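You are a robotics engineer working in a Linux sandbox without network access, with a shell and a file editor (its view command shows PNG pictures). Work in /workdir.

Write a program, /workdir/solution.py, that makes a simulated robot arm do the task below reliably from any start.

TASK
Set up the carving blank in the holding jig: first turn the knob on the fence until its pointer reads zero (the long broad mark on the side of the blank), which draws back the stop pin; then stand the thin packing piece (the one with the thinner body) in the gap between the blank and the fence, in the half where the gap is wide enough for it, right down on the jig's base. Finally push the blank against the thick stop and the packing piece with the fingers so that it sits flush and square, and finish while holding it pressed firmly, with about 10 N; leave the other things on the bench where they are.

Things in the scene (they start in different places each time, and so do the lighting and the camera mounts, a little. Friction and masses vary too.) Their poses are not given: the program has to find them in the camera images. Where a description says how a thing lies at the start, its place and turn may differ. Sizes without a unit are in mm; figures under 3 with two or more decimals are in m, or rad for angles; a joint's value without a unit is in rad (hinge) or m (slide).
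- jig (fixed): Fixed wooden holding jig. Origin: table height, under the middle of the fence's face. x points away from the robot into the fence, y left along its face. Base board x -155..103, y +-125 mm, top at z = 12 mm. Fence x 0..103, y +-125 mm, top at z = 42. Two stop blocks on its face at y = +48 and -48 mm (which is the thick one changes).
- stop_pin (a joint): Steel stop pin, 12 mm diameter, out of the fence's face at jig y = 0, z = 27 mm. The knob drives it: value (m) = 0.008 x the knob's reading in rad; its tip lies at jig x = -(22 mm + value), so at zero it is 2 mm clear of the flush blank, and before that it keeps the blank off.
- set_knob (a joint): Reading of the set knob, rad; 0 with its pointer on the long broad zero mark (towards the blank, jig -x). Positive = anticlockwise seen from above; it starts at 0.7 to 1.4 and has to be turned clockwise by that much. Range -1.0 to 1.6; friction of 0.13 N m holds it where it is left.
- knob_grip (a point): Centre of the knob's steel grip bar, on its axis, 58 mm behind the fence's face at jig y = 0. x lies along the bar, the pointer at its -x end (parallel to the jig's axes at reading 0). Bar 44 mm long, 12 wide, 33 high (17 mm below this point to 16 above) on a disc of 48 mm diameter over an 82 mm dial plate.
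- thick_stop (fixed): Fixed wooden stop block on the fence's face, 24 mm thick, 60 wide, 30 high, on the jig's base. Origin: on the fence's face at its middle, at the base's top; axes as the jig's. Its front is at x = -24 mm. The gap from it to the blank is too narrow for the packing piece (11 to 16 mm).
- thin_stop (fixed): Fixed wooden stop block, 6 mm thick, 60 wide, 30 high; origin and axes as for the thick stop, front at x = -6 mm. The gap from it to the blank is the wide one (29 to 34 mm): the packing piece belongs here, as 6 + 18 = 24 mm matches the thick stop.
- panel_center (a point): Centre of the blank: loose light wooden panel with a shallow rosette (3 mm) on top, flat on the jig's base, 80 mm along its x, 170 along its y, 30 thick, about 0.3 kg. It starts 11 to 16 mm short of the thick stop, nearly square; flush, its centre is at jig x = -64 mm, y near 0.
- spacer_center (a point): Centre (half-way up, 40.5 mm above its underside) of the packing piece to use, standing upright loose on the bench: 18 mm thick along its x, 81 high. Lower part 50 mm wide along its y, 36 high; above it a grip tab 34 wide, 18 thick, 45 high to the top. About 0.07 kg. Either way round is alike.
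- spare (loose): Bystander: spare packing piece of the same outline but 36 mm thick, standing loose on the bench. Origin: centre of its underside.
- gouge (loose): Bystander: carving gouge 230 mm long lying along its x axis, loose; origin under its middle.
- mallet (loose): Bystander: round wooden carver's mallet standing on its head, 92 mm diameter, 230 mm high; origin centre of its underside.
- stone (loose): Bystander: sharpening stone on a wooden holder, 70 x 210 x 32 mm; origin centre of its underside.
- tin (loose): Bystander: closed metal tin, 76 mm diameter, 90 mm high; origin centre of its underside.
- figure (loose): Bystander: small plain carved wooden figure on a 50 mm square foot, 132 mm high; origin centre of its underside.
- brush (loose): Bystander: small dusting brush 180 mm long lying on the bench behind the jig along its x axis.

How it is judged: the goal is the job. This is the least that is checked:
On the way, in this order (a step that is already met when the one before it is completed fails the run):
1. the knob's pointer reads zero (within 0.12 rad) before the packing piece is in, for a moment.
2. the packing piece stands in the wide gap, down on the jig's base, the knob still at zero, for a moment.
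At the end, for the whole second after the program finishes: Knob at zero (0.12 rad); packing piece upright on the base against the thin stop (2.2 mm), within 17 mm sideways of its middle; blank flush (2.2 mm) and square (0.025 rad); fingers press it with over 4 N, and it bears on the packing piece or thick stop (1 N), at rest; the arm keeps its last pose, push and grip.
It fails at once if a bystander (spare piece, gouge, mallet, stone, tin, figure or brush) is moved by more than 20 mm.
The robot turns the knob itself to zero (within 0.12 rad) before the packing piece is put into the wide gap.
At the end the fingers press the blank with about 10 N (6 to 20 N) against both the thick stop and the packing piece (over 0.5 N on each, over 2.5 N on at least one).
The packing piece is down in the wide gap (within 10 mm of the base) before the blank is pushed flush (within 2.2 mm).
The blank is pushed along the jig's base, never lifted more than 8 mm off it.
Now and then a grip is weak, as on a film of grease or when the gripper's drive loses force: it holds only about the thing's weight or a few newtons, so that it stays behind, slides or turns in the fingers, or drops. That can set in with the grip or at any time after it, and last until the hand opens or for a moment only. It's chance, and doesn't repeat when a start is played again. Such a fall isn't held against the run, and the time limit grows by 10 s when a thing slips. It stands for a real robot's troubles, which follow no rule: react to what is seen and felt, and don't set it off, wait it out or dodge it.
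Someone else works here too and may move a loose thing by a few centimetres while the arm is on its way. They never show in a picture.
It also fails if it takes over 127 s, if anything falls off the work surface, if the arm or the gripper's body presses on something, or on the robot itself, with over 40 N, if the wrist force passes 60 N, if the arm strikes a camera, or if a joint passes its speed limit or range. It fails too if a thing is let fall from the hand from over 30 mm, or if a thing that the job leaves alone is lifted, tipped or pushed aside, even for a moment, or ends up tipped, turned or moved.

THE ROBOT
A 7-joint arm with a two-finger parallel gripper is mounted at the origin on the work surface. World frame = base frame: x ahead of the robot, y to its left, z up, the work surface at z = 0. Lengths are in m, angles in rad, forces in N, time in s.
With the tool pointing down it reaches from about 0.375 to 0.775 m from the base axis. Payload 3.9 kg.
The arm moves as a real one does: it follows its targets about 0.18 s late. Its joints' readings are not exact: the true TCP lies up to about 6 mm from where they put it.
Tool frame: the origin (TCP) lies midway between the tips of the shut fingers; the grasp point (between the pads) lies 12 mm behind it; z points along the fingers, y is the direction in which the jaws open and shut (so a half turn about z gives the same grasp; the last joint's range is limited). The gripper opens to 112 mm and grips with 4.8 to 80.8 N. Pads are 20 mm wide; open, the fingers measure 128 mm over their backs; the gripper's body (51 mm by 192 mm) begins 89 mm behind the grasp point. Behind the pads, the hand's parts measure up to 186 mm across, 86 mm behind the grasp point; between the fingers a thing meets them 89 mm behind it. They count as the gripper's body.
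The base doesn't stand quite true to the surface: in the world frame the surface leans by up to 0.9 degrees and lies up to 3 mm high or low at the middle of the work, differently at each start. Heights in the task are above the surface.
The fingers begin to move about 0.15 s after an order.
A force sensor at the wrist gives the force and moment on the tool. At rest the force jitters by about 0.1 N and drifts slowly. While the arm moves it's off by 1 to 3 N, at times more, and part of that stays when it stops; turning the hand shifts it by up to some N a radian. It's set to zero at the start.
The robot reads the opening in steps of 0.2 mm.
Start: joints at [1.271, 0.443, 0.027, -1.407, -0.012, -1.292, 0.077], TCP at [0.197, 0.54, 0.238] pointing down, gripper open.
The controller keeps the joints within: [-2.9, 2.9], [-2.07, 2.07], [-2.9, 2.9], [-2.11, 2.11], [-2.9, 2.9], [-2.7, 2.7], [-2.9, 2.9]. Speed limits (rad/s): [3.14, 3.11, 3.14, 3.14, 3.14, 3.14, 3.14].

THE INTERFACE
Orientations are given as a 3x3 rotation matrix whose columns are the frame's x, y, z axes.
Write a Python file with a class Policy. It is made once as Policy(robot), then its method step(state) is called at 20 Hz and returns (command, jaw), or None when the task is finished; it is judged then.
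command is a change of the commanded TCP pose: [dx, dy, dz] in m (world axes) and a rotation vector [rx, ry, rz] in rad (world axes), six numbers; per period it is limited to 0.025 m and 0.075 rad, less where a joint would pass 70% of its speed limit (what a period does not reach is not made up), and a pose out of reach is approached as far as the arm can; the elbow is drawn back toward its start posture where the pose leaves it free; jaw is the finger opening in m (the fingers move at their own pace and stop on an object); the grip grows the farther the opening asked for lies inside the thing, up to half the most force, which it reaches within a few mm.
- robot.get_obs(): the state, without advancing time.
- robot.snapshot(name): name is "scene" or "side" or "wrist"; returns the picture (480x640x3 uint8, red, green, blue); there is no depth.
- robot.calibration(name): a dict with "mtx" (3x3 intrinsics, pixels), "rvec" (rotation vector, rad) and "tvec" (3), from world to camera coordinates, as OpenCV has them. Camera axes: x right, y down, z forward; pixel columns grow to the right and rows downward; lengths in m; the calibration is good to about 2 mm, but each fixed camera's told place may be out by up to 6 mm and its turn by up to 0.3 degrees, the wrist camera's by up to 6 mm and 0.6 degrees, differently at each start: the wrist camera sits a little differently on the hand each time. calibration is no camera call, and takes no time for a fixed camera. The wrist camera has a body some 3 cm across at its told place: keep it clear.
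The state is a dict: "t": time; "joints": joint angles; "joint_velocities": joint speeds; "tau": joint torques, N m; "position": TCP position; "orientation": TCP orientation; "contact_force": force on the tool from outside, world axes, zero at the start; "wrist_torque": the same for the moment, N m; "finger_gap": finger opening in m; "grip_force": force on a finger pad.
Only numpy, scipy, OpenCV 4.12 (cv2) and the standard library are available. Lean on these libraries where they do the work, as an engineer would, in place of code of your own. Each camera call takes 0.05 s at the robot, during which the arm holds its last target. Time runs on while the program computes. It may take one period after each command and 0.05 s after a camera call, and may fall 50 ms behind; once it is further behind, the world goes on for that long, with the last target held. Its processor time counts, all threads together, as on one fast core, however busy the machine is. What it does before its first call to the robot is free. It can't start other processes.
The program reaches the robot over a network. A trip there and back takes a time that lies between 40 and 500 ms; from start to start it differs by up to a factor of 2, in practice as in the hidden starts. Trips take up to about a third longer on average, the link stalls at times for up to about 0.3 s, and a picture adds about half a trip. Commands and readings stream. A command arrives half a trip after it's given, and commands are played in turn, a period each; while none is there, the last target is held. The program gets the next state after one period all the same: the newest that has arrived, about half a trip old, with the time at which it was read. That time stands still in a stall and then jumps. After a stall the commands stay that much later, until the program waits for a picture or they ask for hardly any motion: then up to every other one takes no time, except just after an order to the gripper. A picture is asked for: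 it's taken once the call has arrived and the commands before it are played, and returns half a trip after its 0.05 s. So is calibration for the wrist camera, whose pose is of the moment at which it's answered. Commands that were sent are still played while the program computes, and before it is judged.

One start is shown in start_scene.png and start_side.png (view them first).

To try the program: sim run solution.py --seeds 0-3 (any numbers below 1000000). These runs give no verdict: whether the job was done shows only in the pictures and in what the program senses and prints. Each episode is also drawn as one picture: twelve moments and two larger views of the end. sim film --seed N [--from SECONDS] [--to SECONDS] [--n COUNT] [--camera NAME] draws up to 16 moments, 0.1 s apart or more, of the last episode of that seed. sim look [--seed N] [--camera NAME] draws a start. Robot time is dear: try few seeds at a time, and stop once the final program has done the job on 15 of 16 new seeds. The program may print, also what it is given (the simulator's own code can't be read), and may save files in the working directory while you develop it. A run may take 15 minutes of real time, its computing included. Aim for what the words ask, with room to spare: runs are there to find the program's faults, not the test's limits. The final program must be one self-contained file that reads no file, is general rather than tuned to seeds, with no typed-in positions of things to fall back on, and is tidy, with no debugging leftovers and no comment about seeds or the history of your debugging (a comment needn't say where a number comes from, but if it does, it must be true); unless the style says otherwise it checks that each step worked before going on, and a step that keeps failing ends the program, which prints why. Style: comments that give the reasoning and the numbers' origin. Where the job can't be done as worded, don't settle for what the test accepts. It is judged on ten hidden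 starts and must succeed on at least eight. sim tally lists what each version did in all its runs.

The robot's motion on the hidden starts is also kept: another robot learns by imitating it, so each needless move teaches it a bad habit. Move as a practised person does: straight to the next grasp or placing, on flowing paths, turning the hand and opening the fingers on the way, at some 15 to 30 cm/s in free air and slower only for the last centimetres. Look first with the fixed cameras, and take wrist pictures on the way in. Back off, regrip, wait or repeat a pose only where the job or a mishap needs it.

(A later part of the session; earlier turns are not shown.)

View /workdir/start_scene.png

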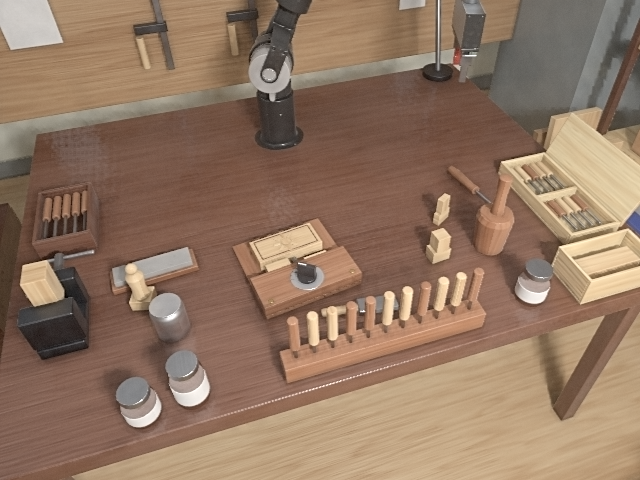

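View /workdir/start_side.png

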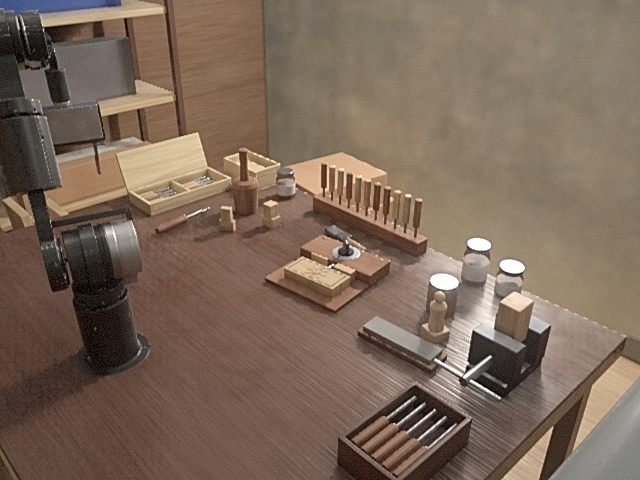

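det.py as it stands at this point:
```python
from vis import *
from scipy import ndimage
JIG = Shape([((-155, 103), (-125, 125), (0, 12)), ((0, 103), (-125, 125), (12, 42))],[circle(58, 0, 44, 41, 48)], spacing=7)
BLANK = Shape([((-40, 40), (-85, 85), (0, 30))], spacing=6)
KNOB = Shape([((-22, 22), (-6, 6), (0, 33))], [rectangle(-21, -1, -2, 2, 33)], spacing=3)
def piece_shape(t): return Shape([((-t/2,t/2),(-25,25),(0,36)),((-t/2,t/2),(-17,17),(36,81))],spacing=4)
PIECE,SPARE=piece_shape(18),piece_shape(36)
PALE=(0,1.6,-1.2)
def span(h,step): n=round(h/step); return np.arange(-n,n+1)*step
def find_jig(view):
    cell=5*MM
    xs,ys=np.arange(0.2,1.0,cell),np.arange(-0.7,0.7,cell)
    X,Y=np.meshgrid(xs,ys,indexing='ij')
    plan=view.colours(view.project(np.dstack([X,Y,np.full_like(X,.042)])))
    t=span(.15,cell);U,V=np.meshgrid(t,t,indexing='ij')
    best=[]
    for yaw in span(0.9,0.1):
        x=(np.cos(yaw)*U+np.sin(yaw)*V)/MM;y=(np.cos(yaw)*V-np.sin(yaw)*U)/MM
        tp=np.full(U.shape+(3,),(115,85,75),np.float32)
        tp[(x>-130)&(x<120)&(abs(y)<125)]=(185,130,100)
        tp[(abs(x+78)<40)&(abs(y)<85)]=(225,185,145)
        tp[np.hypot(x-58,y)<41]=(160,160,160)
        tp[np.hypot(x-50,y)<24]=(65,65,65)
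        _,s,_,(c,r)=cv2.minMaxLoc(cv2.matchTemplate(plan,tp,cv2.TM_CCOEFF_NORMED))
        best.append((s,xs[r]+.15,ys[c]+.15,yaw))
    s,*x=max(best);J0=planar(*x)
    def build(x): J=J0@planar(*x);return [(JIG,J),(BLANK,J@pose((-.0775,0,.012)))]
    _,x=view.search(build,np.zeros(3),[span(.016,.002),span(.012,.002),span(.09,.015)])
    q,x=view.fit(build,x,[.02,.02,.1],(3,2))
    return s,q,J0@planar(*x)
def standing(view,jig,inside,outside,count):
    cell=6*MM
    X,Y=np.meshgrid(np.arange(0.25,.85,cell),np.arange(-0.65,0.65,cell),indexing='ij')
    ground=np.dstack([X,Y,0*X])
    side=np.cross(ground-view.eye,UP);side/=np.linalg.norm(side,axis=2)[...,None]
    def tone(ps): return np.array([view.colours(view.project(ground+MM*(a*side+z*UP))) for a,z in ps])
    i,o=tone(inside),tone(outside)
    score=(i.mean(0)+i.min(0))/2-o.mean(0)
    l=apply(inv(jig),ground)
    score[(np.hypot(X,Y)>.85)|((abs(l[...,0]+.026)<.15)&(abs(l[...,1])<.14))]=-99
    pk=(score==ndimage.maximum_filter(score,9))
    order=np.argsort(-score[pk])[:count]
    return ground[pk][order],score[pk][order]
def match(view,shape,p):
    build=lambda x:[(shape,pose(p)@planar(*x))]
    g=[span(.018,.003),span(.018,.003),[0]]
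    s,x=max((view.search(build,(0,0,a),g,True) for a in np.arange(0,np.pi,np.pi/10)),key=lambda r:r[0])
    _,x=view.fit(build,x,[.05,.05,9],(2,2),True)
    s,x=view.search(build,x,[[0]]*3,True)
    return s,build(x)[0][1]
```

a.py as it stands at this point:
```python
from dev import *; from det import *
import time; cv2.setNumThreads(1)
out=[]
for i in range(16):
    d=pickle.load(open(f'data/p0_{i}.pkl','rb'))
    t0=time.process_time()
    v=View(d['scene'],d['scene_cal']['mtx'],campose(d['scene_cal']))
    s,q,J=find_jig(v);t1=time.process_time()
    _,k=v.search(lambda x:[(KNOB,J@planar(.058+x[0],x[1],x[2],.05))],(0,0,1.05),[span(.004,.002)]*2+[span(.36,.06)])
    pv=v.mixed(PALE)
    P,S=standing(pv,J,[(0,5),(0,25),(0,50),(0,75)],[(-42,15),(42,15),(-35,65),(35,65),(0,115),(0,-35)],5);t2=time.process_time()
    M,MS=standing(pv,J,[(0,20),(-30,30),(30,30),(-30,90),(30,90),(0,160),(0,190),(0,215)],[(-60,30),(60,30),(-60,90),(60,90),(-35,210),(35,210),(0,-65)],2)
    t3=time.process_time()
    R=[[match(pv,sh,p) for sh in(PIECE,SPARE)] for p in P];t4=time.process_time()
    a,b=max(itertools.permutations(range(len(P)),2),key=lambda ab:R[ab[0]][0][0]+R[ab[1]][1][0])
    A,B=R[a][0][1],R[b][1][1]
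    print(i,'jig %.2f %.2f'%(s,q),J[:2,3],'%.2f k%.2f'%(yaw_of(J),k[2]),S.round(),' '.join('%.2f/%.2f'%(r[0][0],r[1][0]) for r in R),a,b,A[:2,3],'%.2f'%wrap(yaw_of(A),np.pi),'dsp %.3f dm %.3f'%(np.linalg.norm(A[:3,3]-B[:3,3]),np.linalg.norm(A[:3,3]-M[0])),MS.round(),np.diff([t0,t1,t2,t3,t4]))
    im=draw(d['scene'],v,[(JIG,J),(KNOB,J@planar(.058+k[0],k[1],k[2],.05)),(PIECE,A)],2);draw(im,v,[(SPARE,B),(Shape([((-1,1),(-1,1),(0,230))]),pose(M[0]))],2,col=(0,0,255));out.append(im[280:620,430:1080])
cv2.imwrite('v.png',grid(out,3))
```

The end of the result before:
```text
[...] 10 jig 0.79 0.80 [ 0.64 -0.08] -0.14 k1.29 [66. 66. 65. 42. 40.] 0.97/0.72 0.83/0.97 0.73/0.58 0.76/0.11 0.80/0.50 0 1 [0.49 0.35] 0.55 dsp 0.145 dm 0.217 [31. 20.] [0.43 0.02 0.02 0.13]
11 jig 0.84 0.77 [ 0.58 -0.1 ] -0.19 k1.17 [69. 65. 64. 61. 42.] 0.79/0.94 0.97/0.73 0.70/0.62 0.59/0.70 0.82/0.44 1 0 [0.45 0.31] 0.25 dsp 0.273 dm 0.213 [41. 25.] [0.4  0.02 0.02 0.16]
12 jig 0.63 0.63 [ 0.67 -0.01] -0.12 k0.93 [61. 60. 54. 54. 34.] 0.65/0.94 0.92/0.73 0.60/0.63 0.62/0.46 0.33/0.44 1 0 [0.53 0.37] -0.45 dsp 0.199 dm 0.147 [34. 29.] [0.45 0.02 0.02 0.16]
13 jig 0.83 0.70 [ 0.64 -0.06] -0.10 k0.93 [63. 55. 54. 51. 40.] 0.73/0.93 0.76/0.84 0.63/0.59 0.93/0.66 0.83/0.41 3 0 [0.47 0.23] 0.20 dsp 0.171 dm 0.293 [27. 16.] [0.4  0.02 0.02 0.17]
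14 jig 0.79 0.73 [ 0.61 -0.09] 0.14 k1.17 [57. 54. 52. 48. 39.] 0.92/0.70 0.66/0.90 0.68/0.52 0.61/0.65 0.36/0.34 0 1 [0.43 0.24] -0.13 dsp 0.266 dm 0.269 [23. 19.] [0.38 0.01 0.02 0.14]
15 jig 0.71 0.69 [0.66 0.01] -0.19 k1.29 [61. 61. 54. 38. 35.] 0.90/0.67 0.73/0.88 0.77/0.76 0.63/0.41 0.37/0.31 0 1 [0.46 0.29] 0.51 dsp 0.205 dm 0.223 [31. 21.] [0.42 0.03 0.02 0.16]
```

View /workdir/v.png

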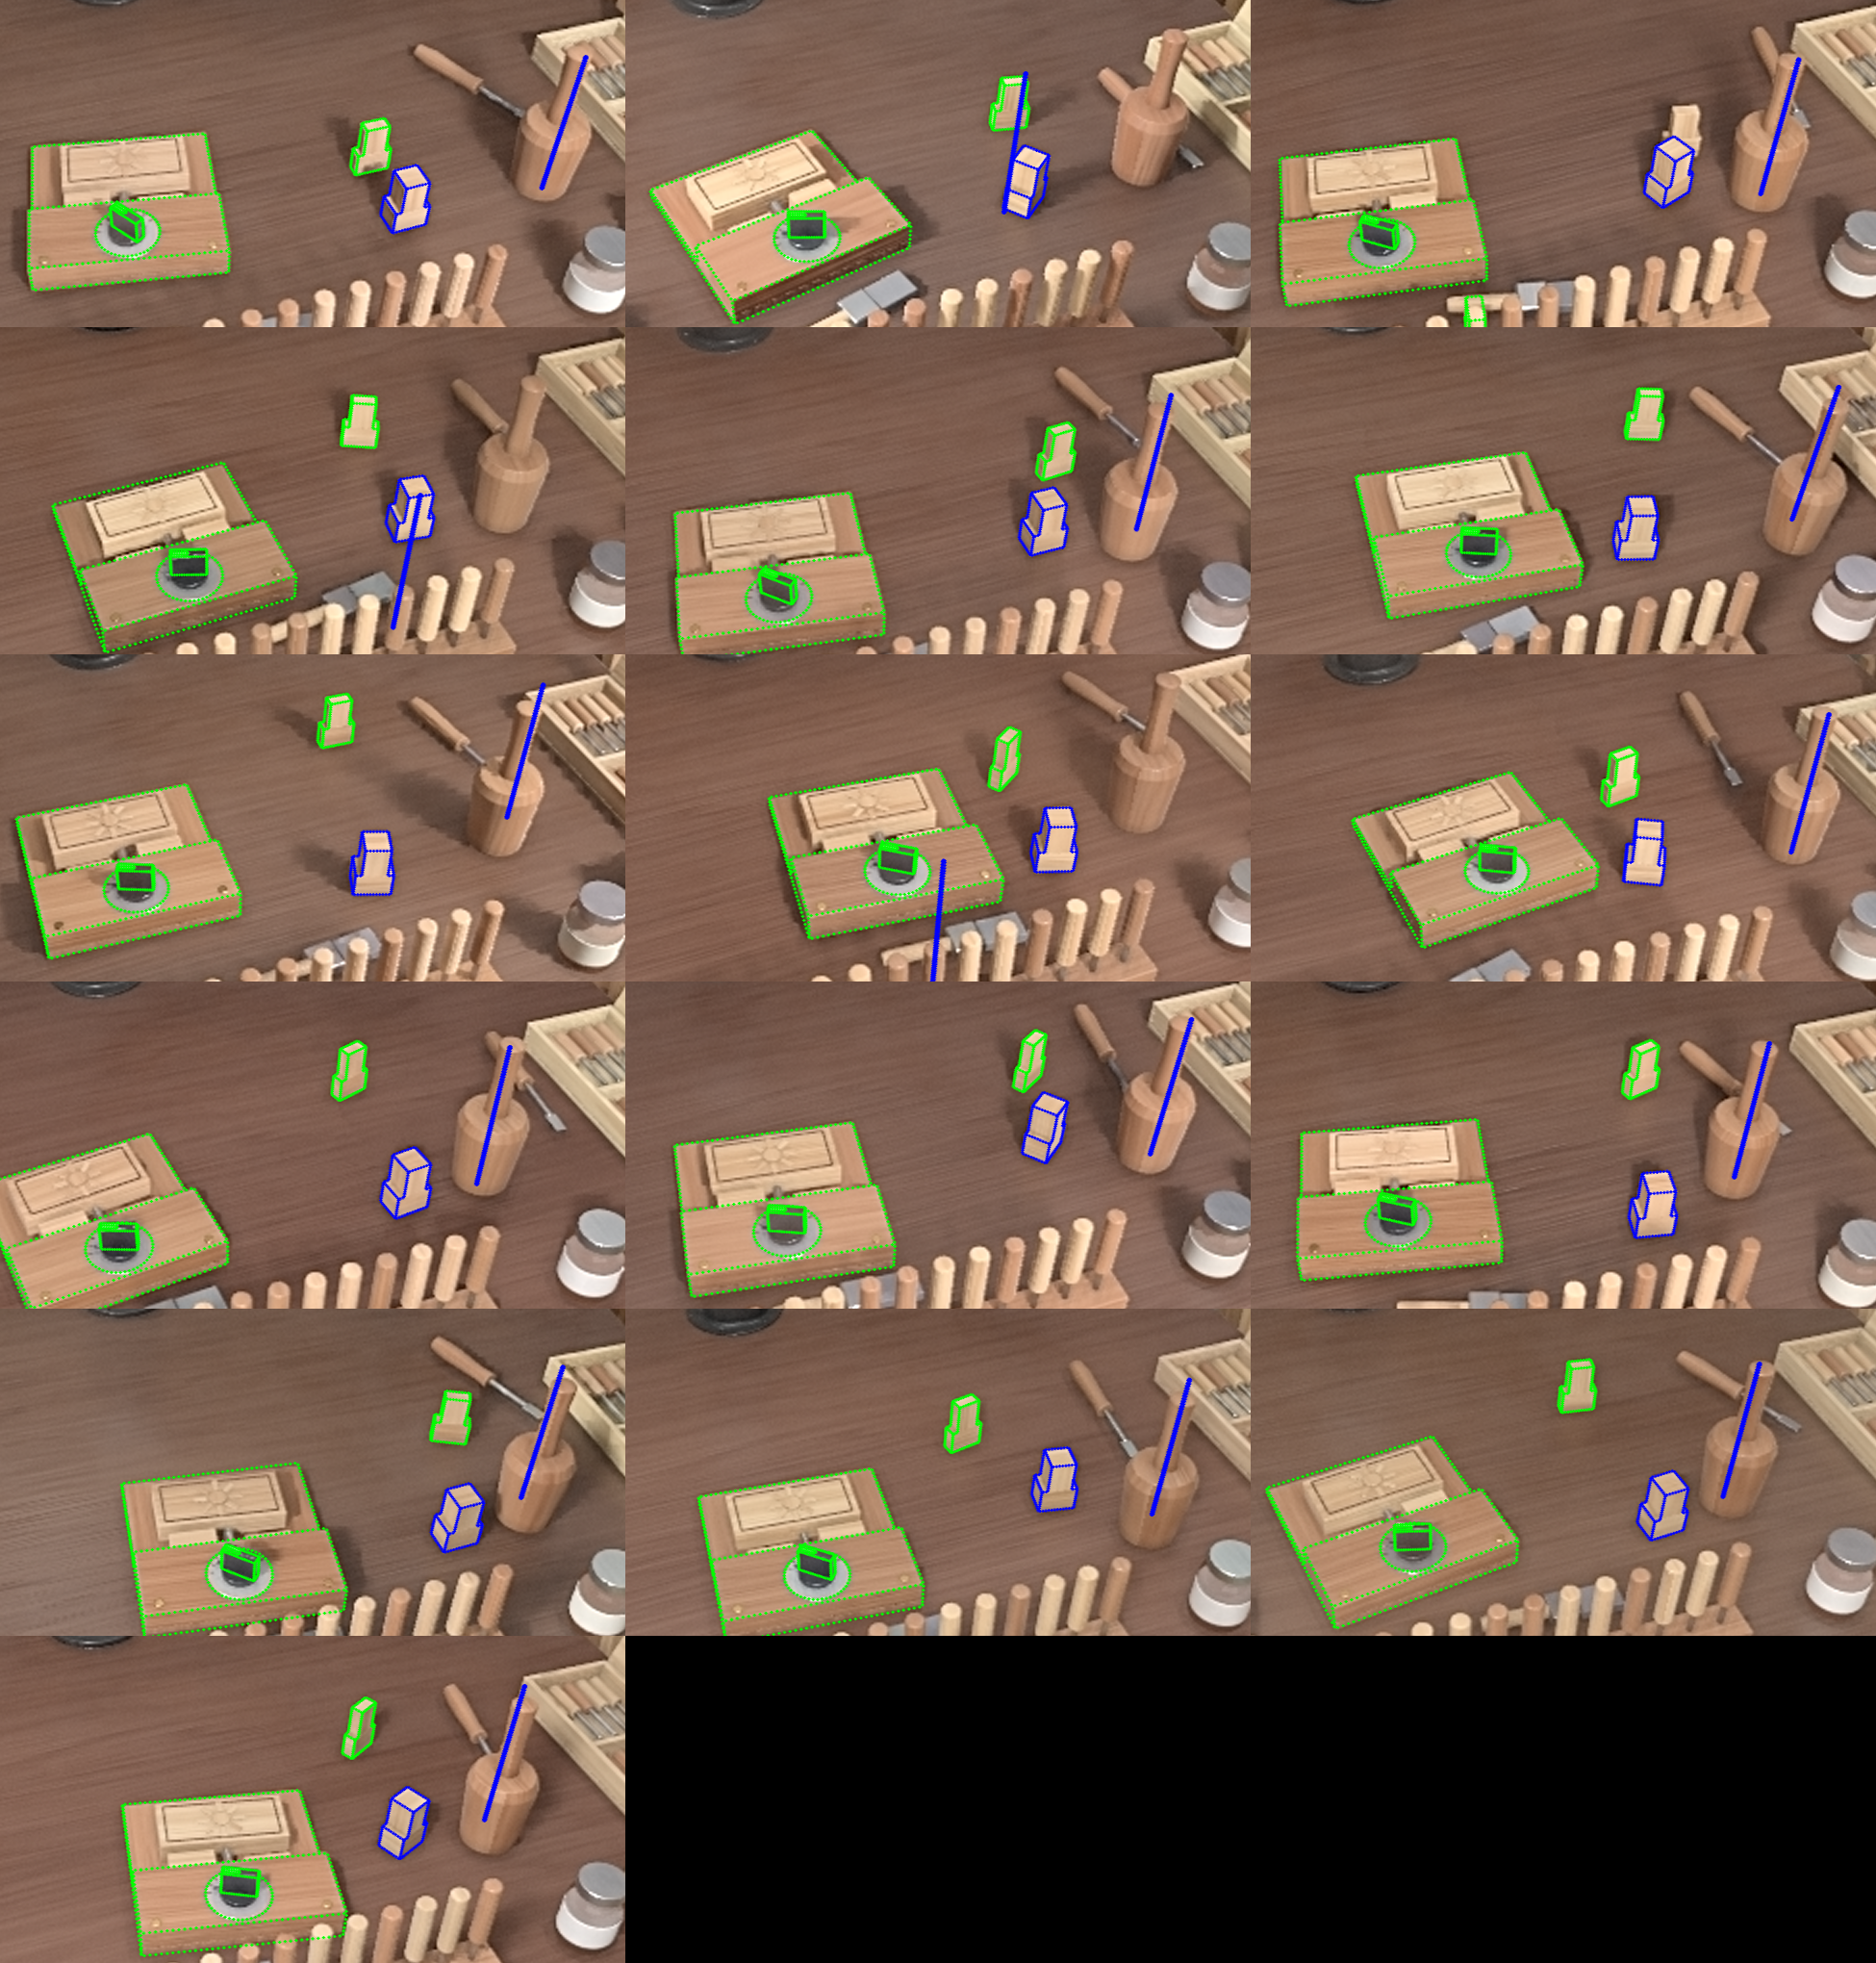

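```bash
cd /workdir; python3 - <<'E'
s=open('det.py').read()
s=s.replace("cell=5*MM","cell=7.5*MM").replace("span(0.9,0.1)","span(0.75,0.125)").replace("span(.09,.015)","span(.1,.02)")
i=s.index("def standing")
s=s[:i]+'''def standing(views,jig,inside,outside,count):
    cell=6*MM
    X,Y=np.meshgrid(np.arange(0.25,.85,cell),np.arange(-0.65,0.65,cell),indexing='ij')
    ground=np.dstack([X,Y,0*X]);S=[]
    for view in views:
        side=np.cross(ground-view.eye,UP);side/=np.linalg.norm(side,axis=2)[...,None]
        def tone(ps): return np.array([view.colours(view.project(ground+MM*(a*side+z*UP))) for a,z in ps])
        i,o=tone(inside),tone(outside)
        S.append((i.mean(0)+i.min(0))/2-o.mean(0))
    score=S[0]+ndimage.maximum_filter(S[1],5)
    l=apply(inv(jig),ground)
    score[((abs(l[...,0]+.026)<.15)&(abs(l[...,1])<.14))]=-99
    pk=(score==ndimage.maximum_filter(score,9))
    order=np.argsort(-score[pk])[:count]
    return ground[pk][order],score[pk][order]
def match(views,shape,p):
    build=lambda x:[(shape,pose(p)@planar(*x))]
    g=[span(.018,.002),span(.018,.002),[0]]
    R=[[v.search(build,(0,0,a),g,True) for v in views] for a in np.arange(0,np.pi,np.pi/12)]
    a,b=max(R,key=lambda r:r[0][0]+r[1][0])
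    return (a[0]+b[0])/2,build(a[1])[0][1]
def paleness(view,jig):
    p=view.mixed(PALE)
    pts=apply(jig,np.dstack(np.meshgrid(span(.03,.01)-.0775,span(.07,.01),[.042])).reshape(-1,3) if 0 else np.array([(x-.0775,y,.042) for x in span(.03,.01) for y in span(.07,.01)]))
    lv=np.median(p.colours(p.project(pts[None])))
    p.image*=120/lv
    p.image=cv2.GaussianBlur(p.image,(0,0),.7)
    return p,lv
'''
open('det.py','w').write(s)
s=open('a.py').read()
s=s.replace("pv=v.mixed(PALE)","v2=View(d['side'],d['side_cal']['mtx'],campose(d['side_cal']));pv,lv=zip(paleness(v,J),paleness(v2,J));print(np.round(lv),end='')")
s=s.replace("(0,-35)],5)","(0,-35)],4)")
open('a.py','w').write(s)
E
OMP_NUM_THREADS=1 python3 a.py
```

View /workdir/v.png

```text
[113. 109.]0 jig 0.81 0.70 [ 0.56 -0.11] -0.19 k0.75 [93. 77. 71. 48.] 0.64/0.68 0.57/0.56 0.65/0.51 0.37/0.38 2 0 [0.56 0.25] 0.26 dsp 0.108 dm 0.713 [31. 30.] [0.5  0.05 0.06 0.26]
[134.  80.]1 jig 0.73 0.76 [ 0.6  -0.07] 0.18 k1.05 [128. 117. 105.  87.] 0.90/0.62 0.86/0.88 0.70/0.61 0.42/0.32 0 1 [0.5  0.31] -0.52 dsp 0.166 dm 0.189 [28. 26.] [0.32 0.04 0.04 0.27]
[122. 117.]2 jig 0.82 0.74 [ 0.6  -0.13] -0.16 k1.05 [99. 88. 72. 68.] 0.66/0.80 0.76/0.63 0.57/0.69 0.46/0.36 1 0 [0.59 0.31] -0.26 dsp 0.086 dm 0.143 [45. 33.] [0.17 0.04 0.04 0.23]
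[124. 114.]3 jig 0.79 0.69 [ 0.64 -0.08] 0.03 k1.23 [93. 91. 79. 48.] 0.62/0.67 0.72/0.55 0.48/0.42 0.53/0.35 1 0 [0.49 0.25] -0.52 dsp 0.184 dm 0.687 [31. 30.] [0.17 0.04 0.05 0.34]
[114. 111.]4 jig 0.80 0.68 [ 0.62 -0.09] -0.16 k0.93 [89. 83. 75. 65.] 0.65/0.73 0.74/0.57 0.53/0.57 0.44/0.39 1 0 [0.53 0.37] 0.00 dsp 0.151 dm 0.190 [37. 30.] [0.23 0.04 0.05 0.34]
[126. 115.]5 jig 0.80 0.75 [ 0.6 -0. ] -0.08 k1.29 [119. 111.  96.  67.] 0.81/0.80 0.89/0.60 0.68/0.67 0.40/0.37 1 0 [0.46 0.33] -0.52 dsp 0.245 dm 0.829 [30. 29.] [0.23 0.04 0.05 0.34]
[114.  69.]6 jig 0.77 0.67 [ 0.57 -0.1 ] -0.04 k1.23 [79. 75. 59. 59.] 0.48/0.44 0.52/0.55 0.54/0.48 0.43/0.41 2 1 [0.39 0.28] 0.26 dsp 0.309 dm 0.753 [33. 29.] [0.31 0.04 0.06 0.35]
[119. 117.]7 jig 0.79 0.70 [0.61 0.05] -0.11 k1.05 [80. 74. 71. 70.] 0.56/0.64 0.77/0.62 0.50/0.50 0.59/0.63 1 0 [0.51 0.27] 0.52 dsp 0.175 dm 0.454 [31. 22.] [0.18 0.03 0.04 0.23]
[118. 111.]8 jig 0.78 0.64 [0.58 0.01] 0.11 k0.99 [94. 76. 75. 48.] 0.72/0.55 0.62/0.61 0.56/0.57 0.43/0.35 0 1 [0.5  0.25] 0.26 dsp 0.736 dm 0.825 [31. 29.] [0.23 0.05 0.05 0.28]
[112. 114.]9 jig 0.79 0.66 [ 0.62 -0.14] 0.11 k1.11 [119. 104.  89.  67.] 0.77/0.85 0.75/0.60 0.59/0.63 0.46/0.45 1 0 [0.44 0.28] 0.26 dsp 0.246 dm 0.261 [47. 35.] [0.18 0.04 0.04 0.21]
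[118.  66.]10 jig 0.80 0.81 [ 0.64 -0.08] -0.14 k1.29 [107. 101.  60.  53.] 0.75/0.82 0.77/0.65 0.40/0.32 0.32/0.24 1 0 [0.49 0.35] 0.52 dsp 0.144 dm 0.224 [34. 30.] [0.15 0.03 0.03 0.22]
[123. 126.]11 jig 0.84 0.76 [ 0.58 -0.1 ] -0.19 k1.17 [104.  92.  73.  48.] 0.79/0.61 0.68/0.76 0.48/0.53 0.36/0.33 0 1 [0.45 0.31] 0.26 dsp 0.274 dm 0.218 [34. 22.] [0.15 0.03 0.03 0.21]
[108.  65.]12 jig 0.61 0.63 [ 0.67 -0.01] -0.13 k0.93 [134. 112. 105.  71.] 0.83/0.82 0.56/0.53 0.90/0.61 0.42/0.32 2 0 [0.53 0.37] -0.52 dsp 0.201 dm 0.200 [33. 30.] [0.26 0.03 0.03 0.18]
[120. 117.]13 jig 0.81 0.70 [ 0.64 -0.06] -0.09 k0.93 [107.  98.  71.  52.] 0.77/0.83 0.76/0.58 0.59/0.63 0.40/0.39 1 0 [0.47 0.23] 0.00 dsp 0.169 dm 0.307 [30. 26.] [0.17 0.03 0.03 0.22]
[114.  66.]14 jig 0.79 0.73 [ 0.61 -0.09] 0.14 k1.17 [107. 100.  59.  54.] 0.77/0.75 0.81/0.56 0.54/0.51 0.42/0.40 1 0 [0.43 0.25] -0.52 dsp 0.266 dm 0.278 [31. 29.] [0.18 0.03 0.03 0.22]
[119. 109.]15 jig 0.70 0.69 [0.66 0.01] -0.19 k1.23 [116.  94.  86.  52.] 0.71/0.69 0.72/0.57 0.66/0.60 0.35/0.34 1 0 [0.46 0.29] 0.52 dsp 0.202 dm 0.253 [56. 29.] [0.2  0.03 0.03 0.18]
```

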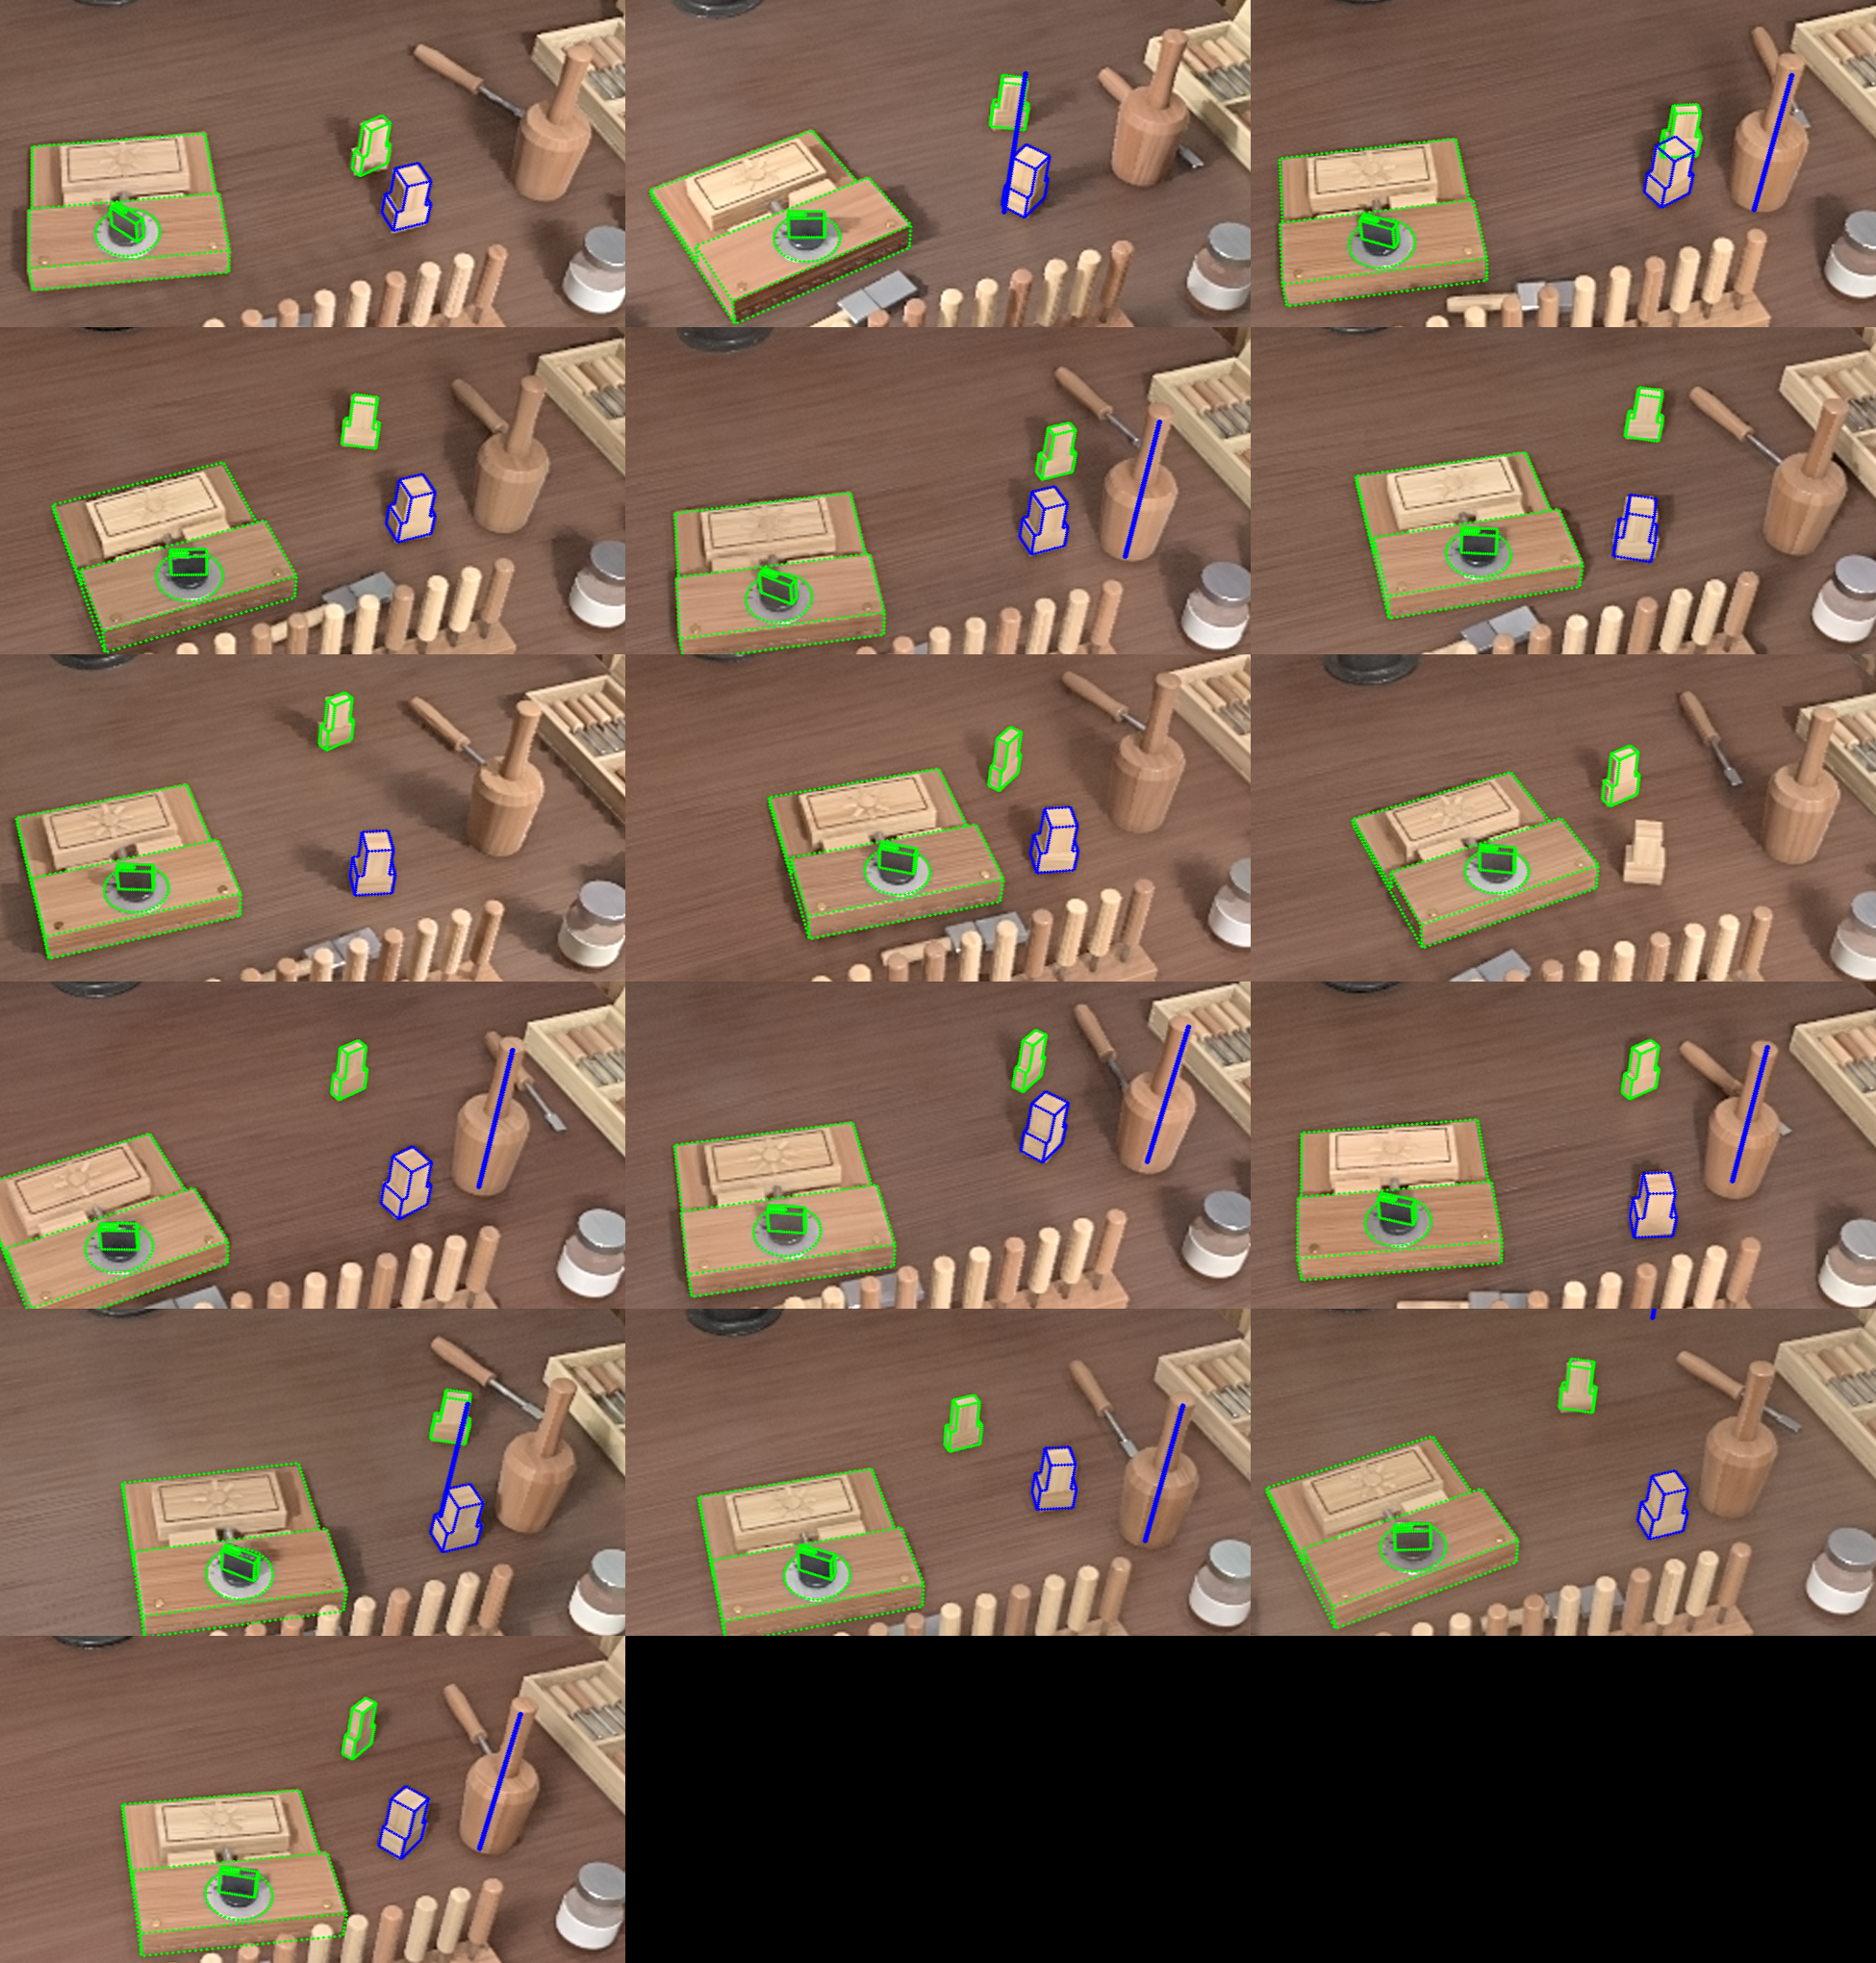

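```bash
cd /workdir; python3 - <<'E'
s=open('det.py').read()
i=s.index("def match")
s=s[:i]+'''def match(views,shape,p):
    view=views[0]
    build=lambda x:[(shape,pose(p)@planar(*x))]
    g=[span(.021,.003),span(.018,.003),[0]]
    s,x=max((view.search(build,(0,0,a),g,True) for a in np.arange(0,np.pi,np.pi/10)),key=lambda r:r[0])
    _,x=view.fit(build,x,[.05,.05,9],(2,2),True)
    s,x=view.search(build,x,[[0]]*3,True)
    return s,build(x)[0][1]
def paleness(view,jig,w=PALE):
    p=view.mixed(w)
    pts=apply(jig,np.array([(x-.0775,y,.042) for x in span(.03,.01) for y in span(.07,.01)]))
    lv=np.median(p.colours(p.project(pts[None])))
    p.image*=120/lv
    return p,lv
'''
s=s.replace("S.append((i.mean(0)+i.min(0))/2-o.mean(0))","S.append(i.min(0)-o.mean(0))").replace("def tone(ps)","view=View(cv2.blur(view.image,(3,3)),view.intrinsics,view.camera_pose)\n        def tone(ps)")
open('det.py','w').write(s)
s=open('a.py').read()
s=s.replace("M,MS=standing(pv,","M,MS=standing([paleness(u,J,(1,0,-1))[0] for u in (v,v2)],").replace("(0,160),(0,190),(0,215)","(0,150),(0,180),(0,205)")
s=s.replace("R[ab[0]][0][0]+R[ab[1]][1][0]","R[ab[0]][0][0]+R[ab[1]][1][0]+.003*(S[ab[0]]+S[ab[1]])")
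s=s.replace("MS.round()","M[0][:2],MS.round()")
open('a.py','w').write(s)
E
OMP_NUM_THREADS=1 python3 a.py | cut -c12-
```

```text
0 jig 0.81 0.70 [ 0.56 -0.11] -0.19 k0.75 [85. 74. 64. 38.] 0.74/0.84 0.70/0.68 0.94/0.63 0.82/0.50 2 0 [0.56 0.25] -0.01 dsp 0.109 dm 0.242 [0.68 0.46] [40. 25.] [0.58 0.03 0.04 0.1 ]
1 jig 0.73 0.76 [ 0.6  -0.07] 0.18 k1.05 [122. 111.  91.  78.] 0.94/0.73 0.81/0.86 0.75/0.69 0.11/0.13 0 1 [0.5  0.31] -0.21 dsp 0.165 dm 0.189 [0.63 0.44] [72. 21.] [0.31 0.03 0.04 0.1 ]
2 jig 0.82 0.74 [ 0.6  -0.13] -0.16 k1.05 [89. 79. 66. 53.] 0.61/0.87 0.83/0.78 0.72/0.76 0.44/0.29 1 0 [0.59 0.31] -0.28 dsp 0.083 dm 0.134 [0.71 0.37] [62. 14.] [0.17 0.03 0.04 0.1 ]
3 jig 0.79 0.69 [ 0.64 -0.08] 0.03 k1.23 [88. 82. 69. 44.] 0.72/0.87 0.95/0.72 0.76/0.53 0.92/0.50 1 0 [0.49 0.25] -0.42 dsp 0.185 dm 0.233 [0.68 0.39] [35. 23.] [0.2  0.03 0.04 0.11]
4 jig 0.80 0.68 [ 0.62 -0.09] -0.16 k0.93 [79. 75. 72. 61.] 0.71/0.91 0.95/0.73 0.73/0.76 0.64/0.58 1 0 [0.53 0.37] 0.09 dsp 0.154 dm 0.169 [0.69 0.4 ] [44. 20.] [0.21 0.04 0.05 0.14]
5 jig 0.80 0.75 [ 0.6 -0. ] -0.08 k1.29 [111. 105.  81.  58.] 0.78/0.95 0.95/0.73 0.78/0.71 0.40/0.36 1 0 [0.46 0.33] -0.32 dsp 0.245 dm 0.276 [0.72 0.42] [54. 23.] [0.2  0.03 0.04 0.1 ]
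6 jig 0.77 0.67 [ 0.57 -0.1 ] -0.04 k1.23 [72. 72. 52. 52.] 0.75/0.53 0.77/0.87 0.56/0.48 0.91/0.68 3 1 [0.39 0.28] -0.03 dsp 0.309 dm 0.314 [0.68 0.4 ] [27. 18.] [0.22 0.03 0.04 0.12]
7 jig 0.79 0.70 [0.61 0.05] -0.11 k1.05 [73. 67. 67. 64.] 0.83/0.91 0.74/0.81 0.74/0.80 0.94/0.68 3 0 [0.51 0.27] 0.58 dsp 0.175 dm 0.616 [ 0.68 -0.32] [22. 20.] [0.2  0.04 0.05 0.11]
8 jig 0.78 0.64 [0.58 0.01] 0.11 k0.99 [84. 73. 68. 45.] 0.92/0.69 0.78/0.80 0.84/0.90 0.37/0.41 0 2 [0.5  0.25] 0.19 dsp 0.162 dm 0.255 [0.66 0.45] [32. 26.] [0.2  0.03 0.04 0.1 ]
9 jig 0.79 0.66 [ 0.62 -0.14] 0.11 k1.11 [116.  96.  78.  63.] 0.66/0.97 0.95/0.73 0.65/0.72 0.52/0.49 1 0 [0.44 0.28] 0.31 dsp 0.244 dm 0.247 [0.67 0.38] [38. 36.] [0.2  0.04 0.05 0.12]
10 jig 0.80 0.81 [ 0.64 -0.08] -0.14 k1.29 [95. 88. 50. 46.] 0.83/0.97 0.97/0.73 0.73/0.59 0.85/0.53 1 0 [0.49 0.35] 0.55 dsp 0.145 dm 0.218 [0.69 0.43] [55. 13.] [0.21 0.04 0.05 0.15]
11 jig 0.84 0.76 [ 0.58 -0.1 ] -0.19 k1.17 [98. 82. 71. 42.] 0.96/0.72 0.79/0.93 0.59/0.69 0.35/0.39 0 1 [0.45 0.31] 0.25 dsp 0.273 dm 0.209 [0.65 0.36] [54. 15.] [0.19 0.03 0.05 0.17]
12 jig 0.61 0.63 [ 0.67 -0.01] -0.13 k0.93 [128. 102.  99.  64.] 0.67/0.95 0.64/0.66 0.94/0.75 0.11/0.13 2 0 [0.53 0.37] -0.45 dsp 0.199 dm 0.153 [0.68 0.41] [57. 17.] [0.22 0.03 0.04 0.1 ]
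13 jig 0.81 0.70 [ 0.64 -0.06] -0.09 k0.93 [100.  89.  61.  32.] 0.73/0.93 0.93/0.67 0.76/0.84 0.38/0.36 1 0 [0.47 0.23] 0.20 dsp 0.171 dm 0.300 [0.72 0.41] [53. 25.] [0.17 0.03 0.04 0.1 ]
14 jig 0.79 0.73 [ 0.61 -0.09] 0.14 k1.17 [102.  94.  54.  41.] 0.67/0.92 0.93/0.72 0.62/0.67 0.31/0.35 1 0 [0.43 0.24] -0.13 dsp 0.266 dm 0.280 [0.68 0.36] [35. 16.] [0.19 0.03 0.04 0.1 ]
15 jig 0.70 0.69 [0.66 0.01] -0.19 k1.23 [112.  84.  79.  46.] 0.73/0.88 0.90/0.67 0.77/0.76 0.37/0.31 1 0 [0.46 0.29] 0.52 dsp 0.205 dm 0.240 [0.68 0.38] [47. 25.] [0.18 0.03 0.04 0.1 ]
```

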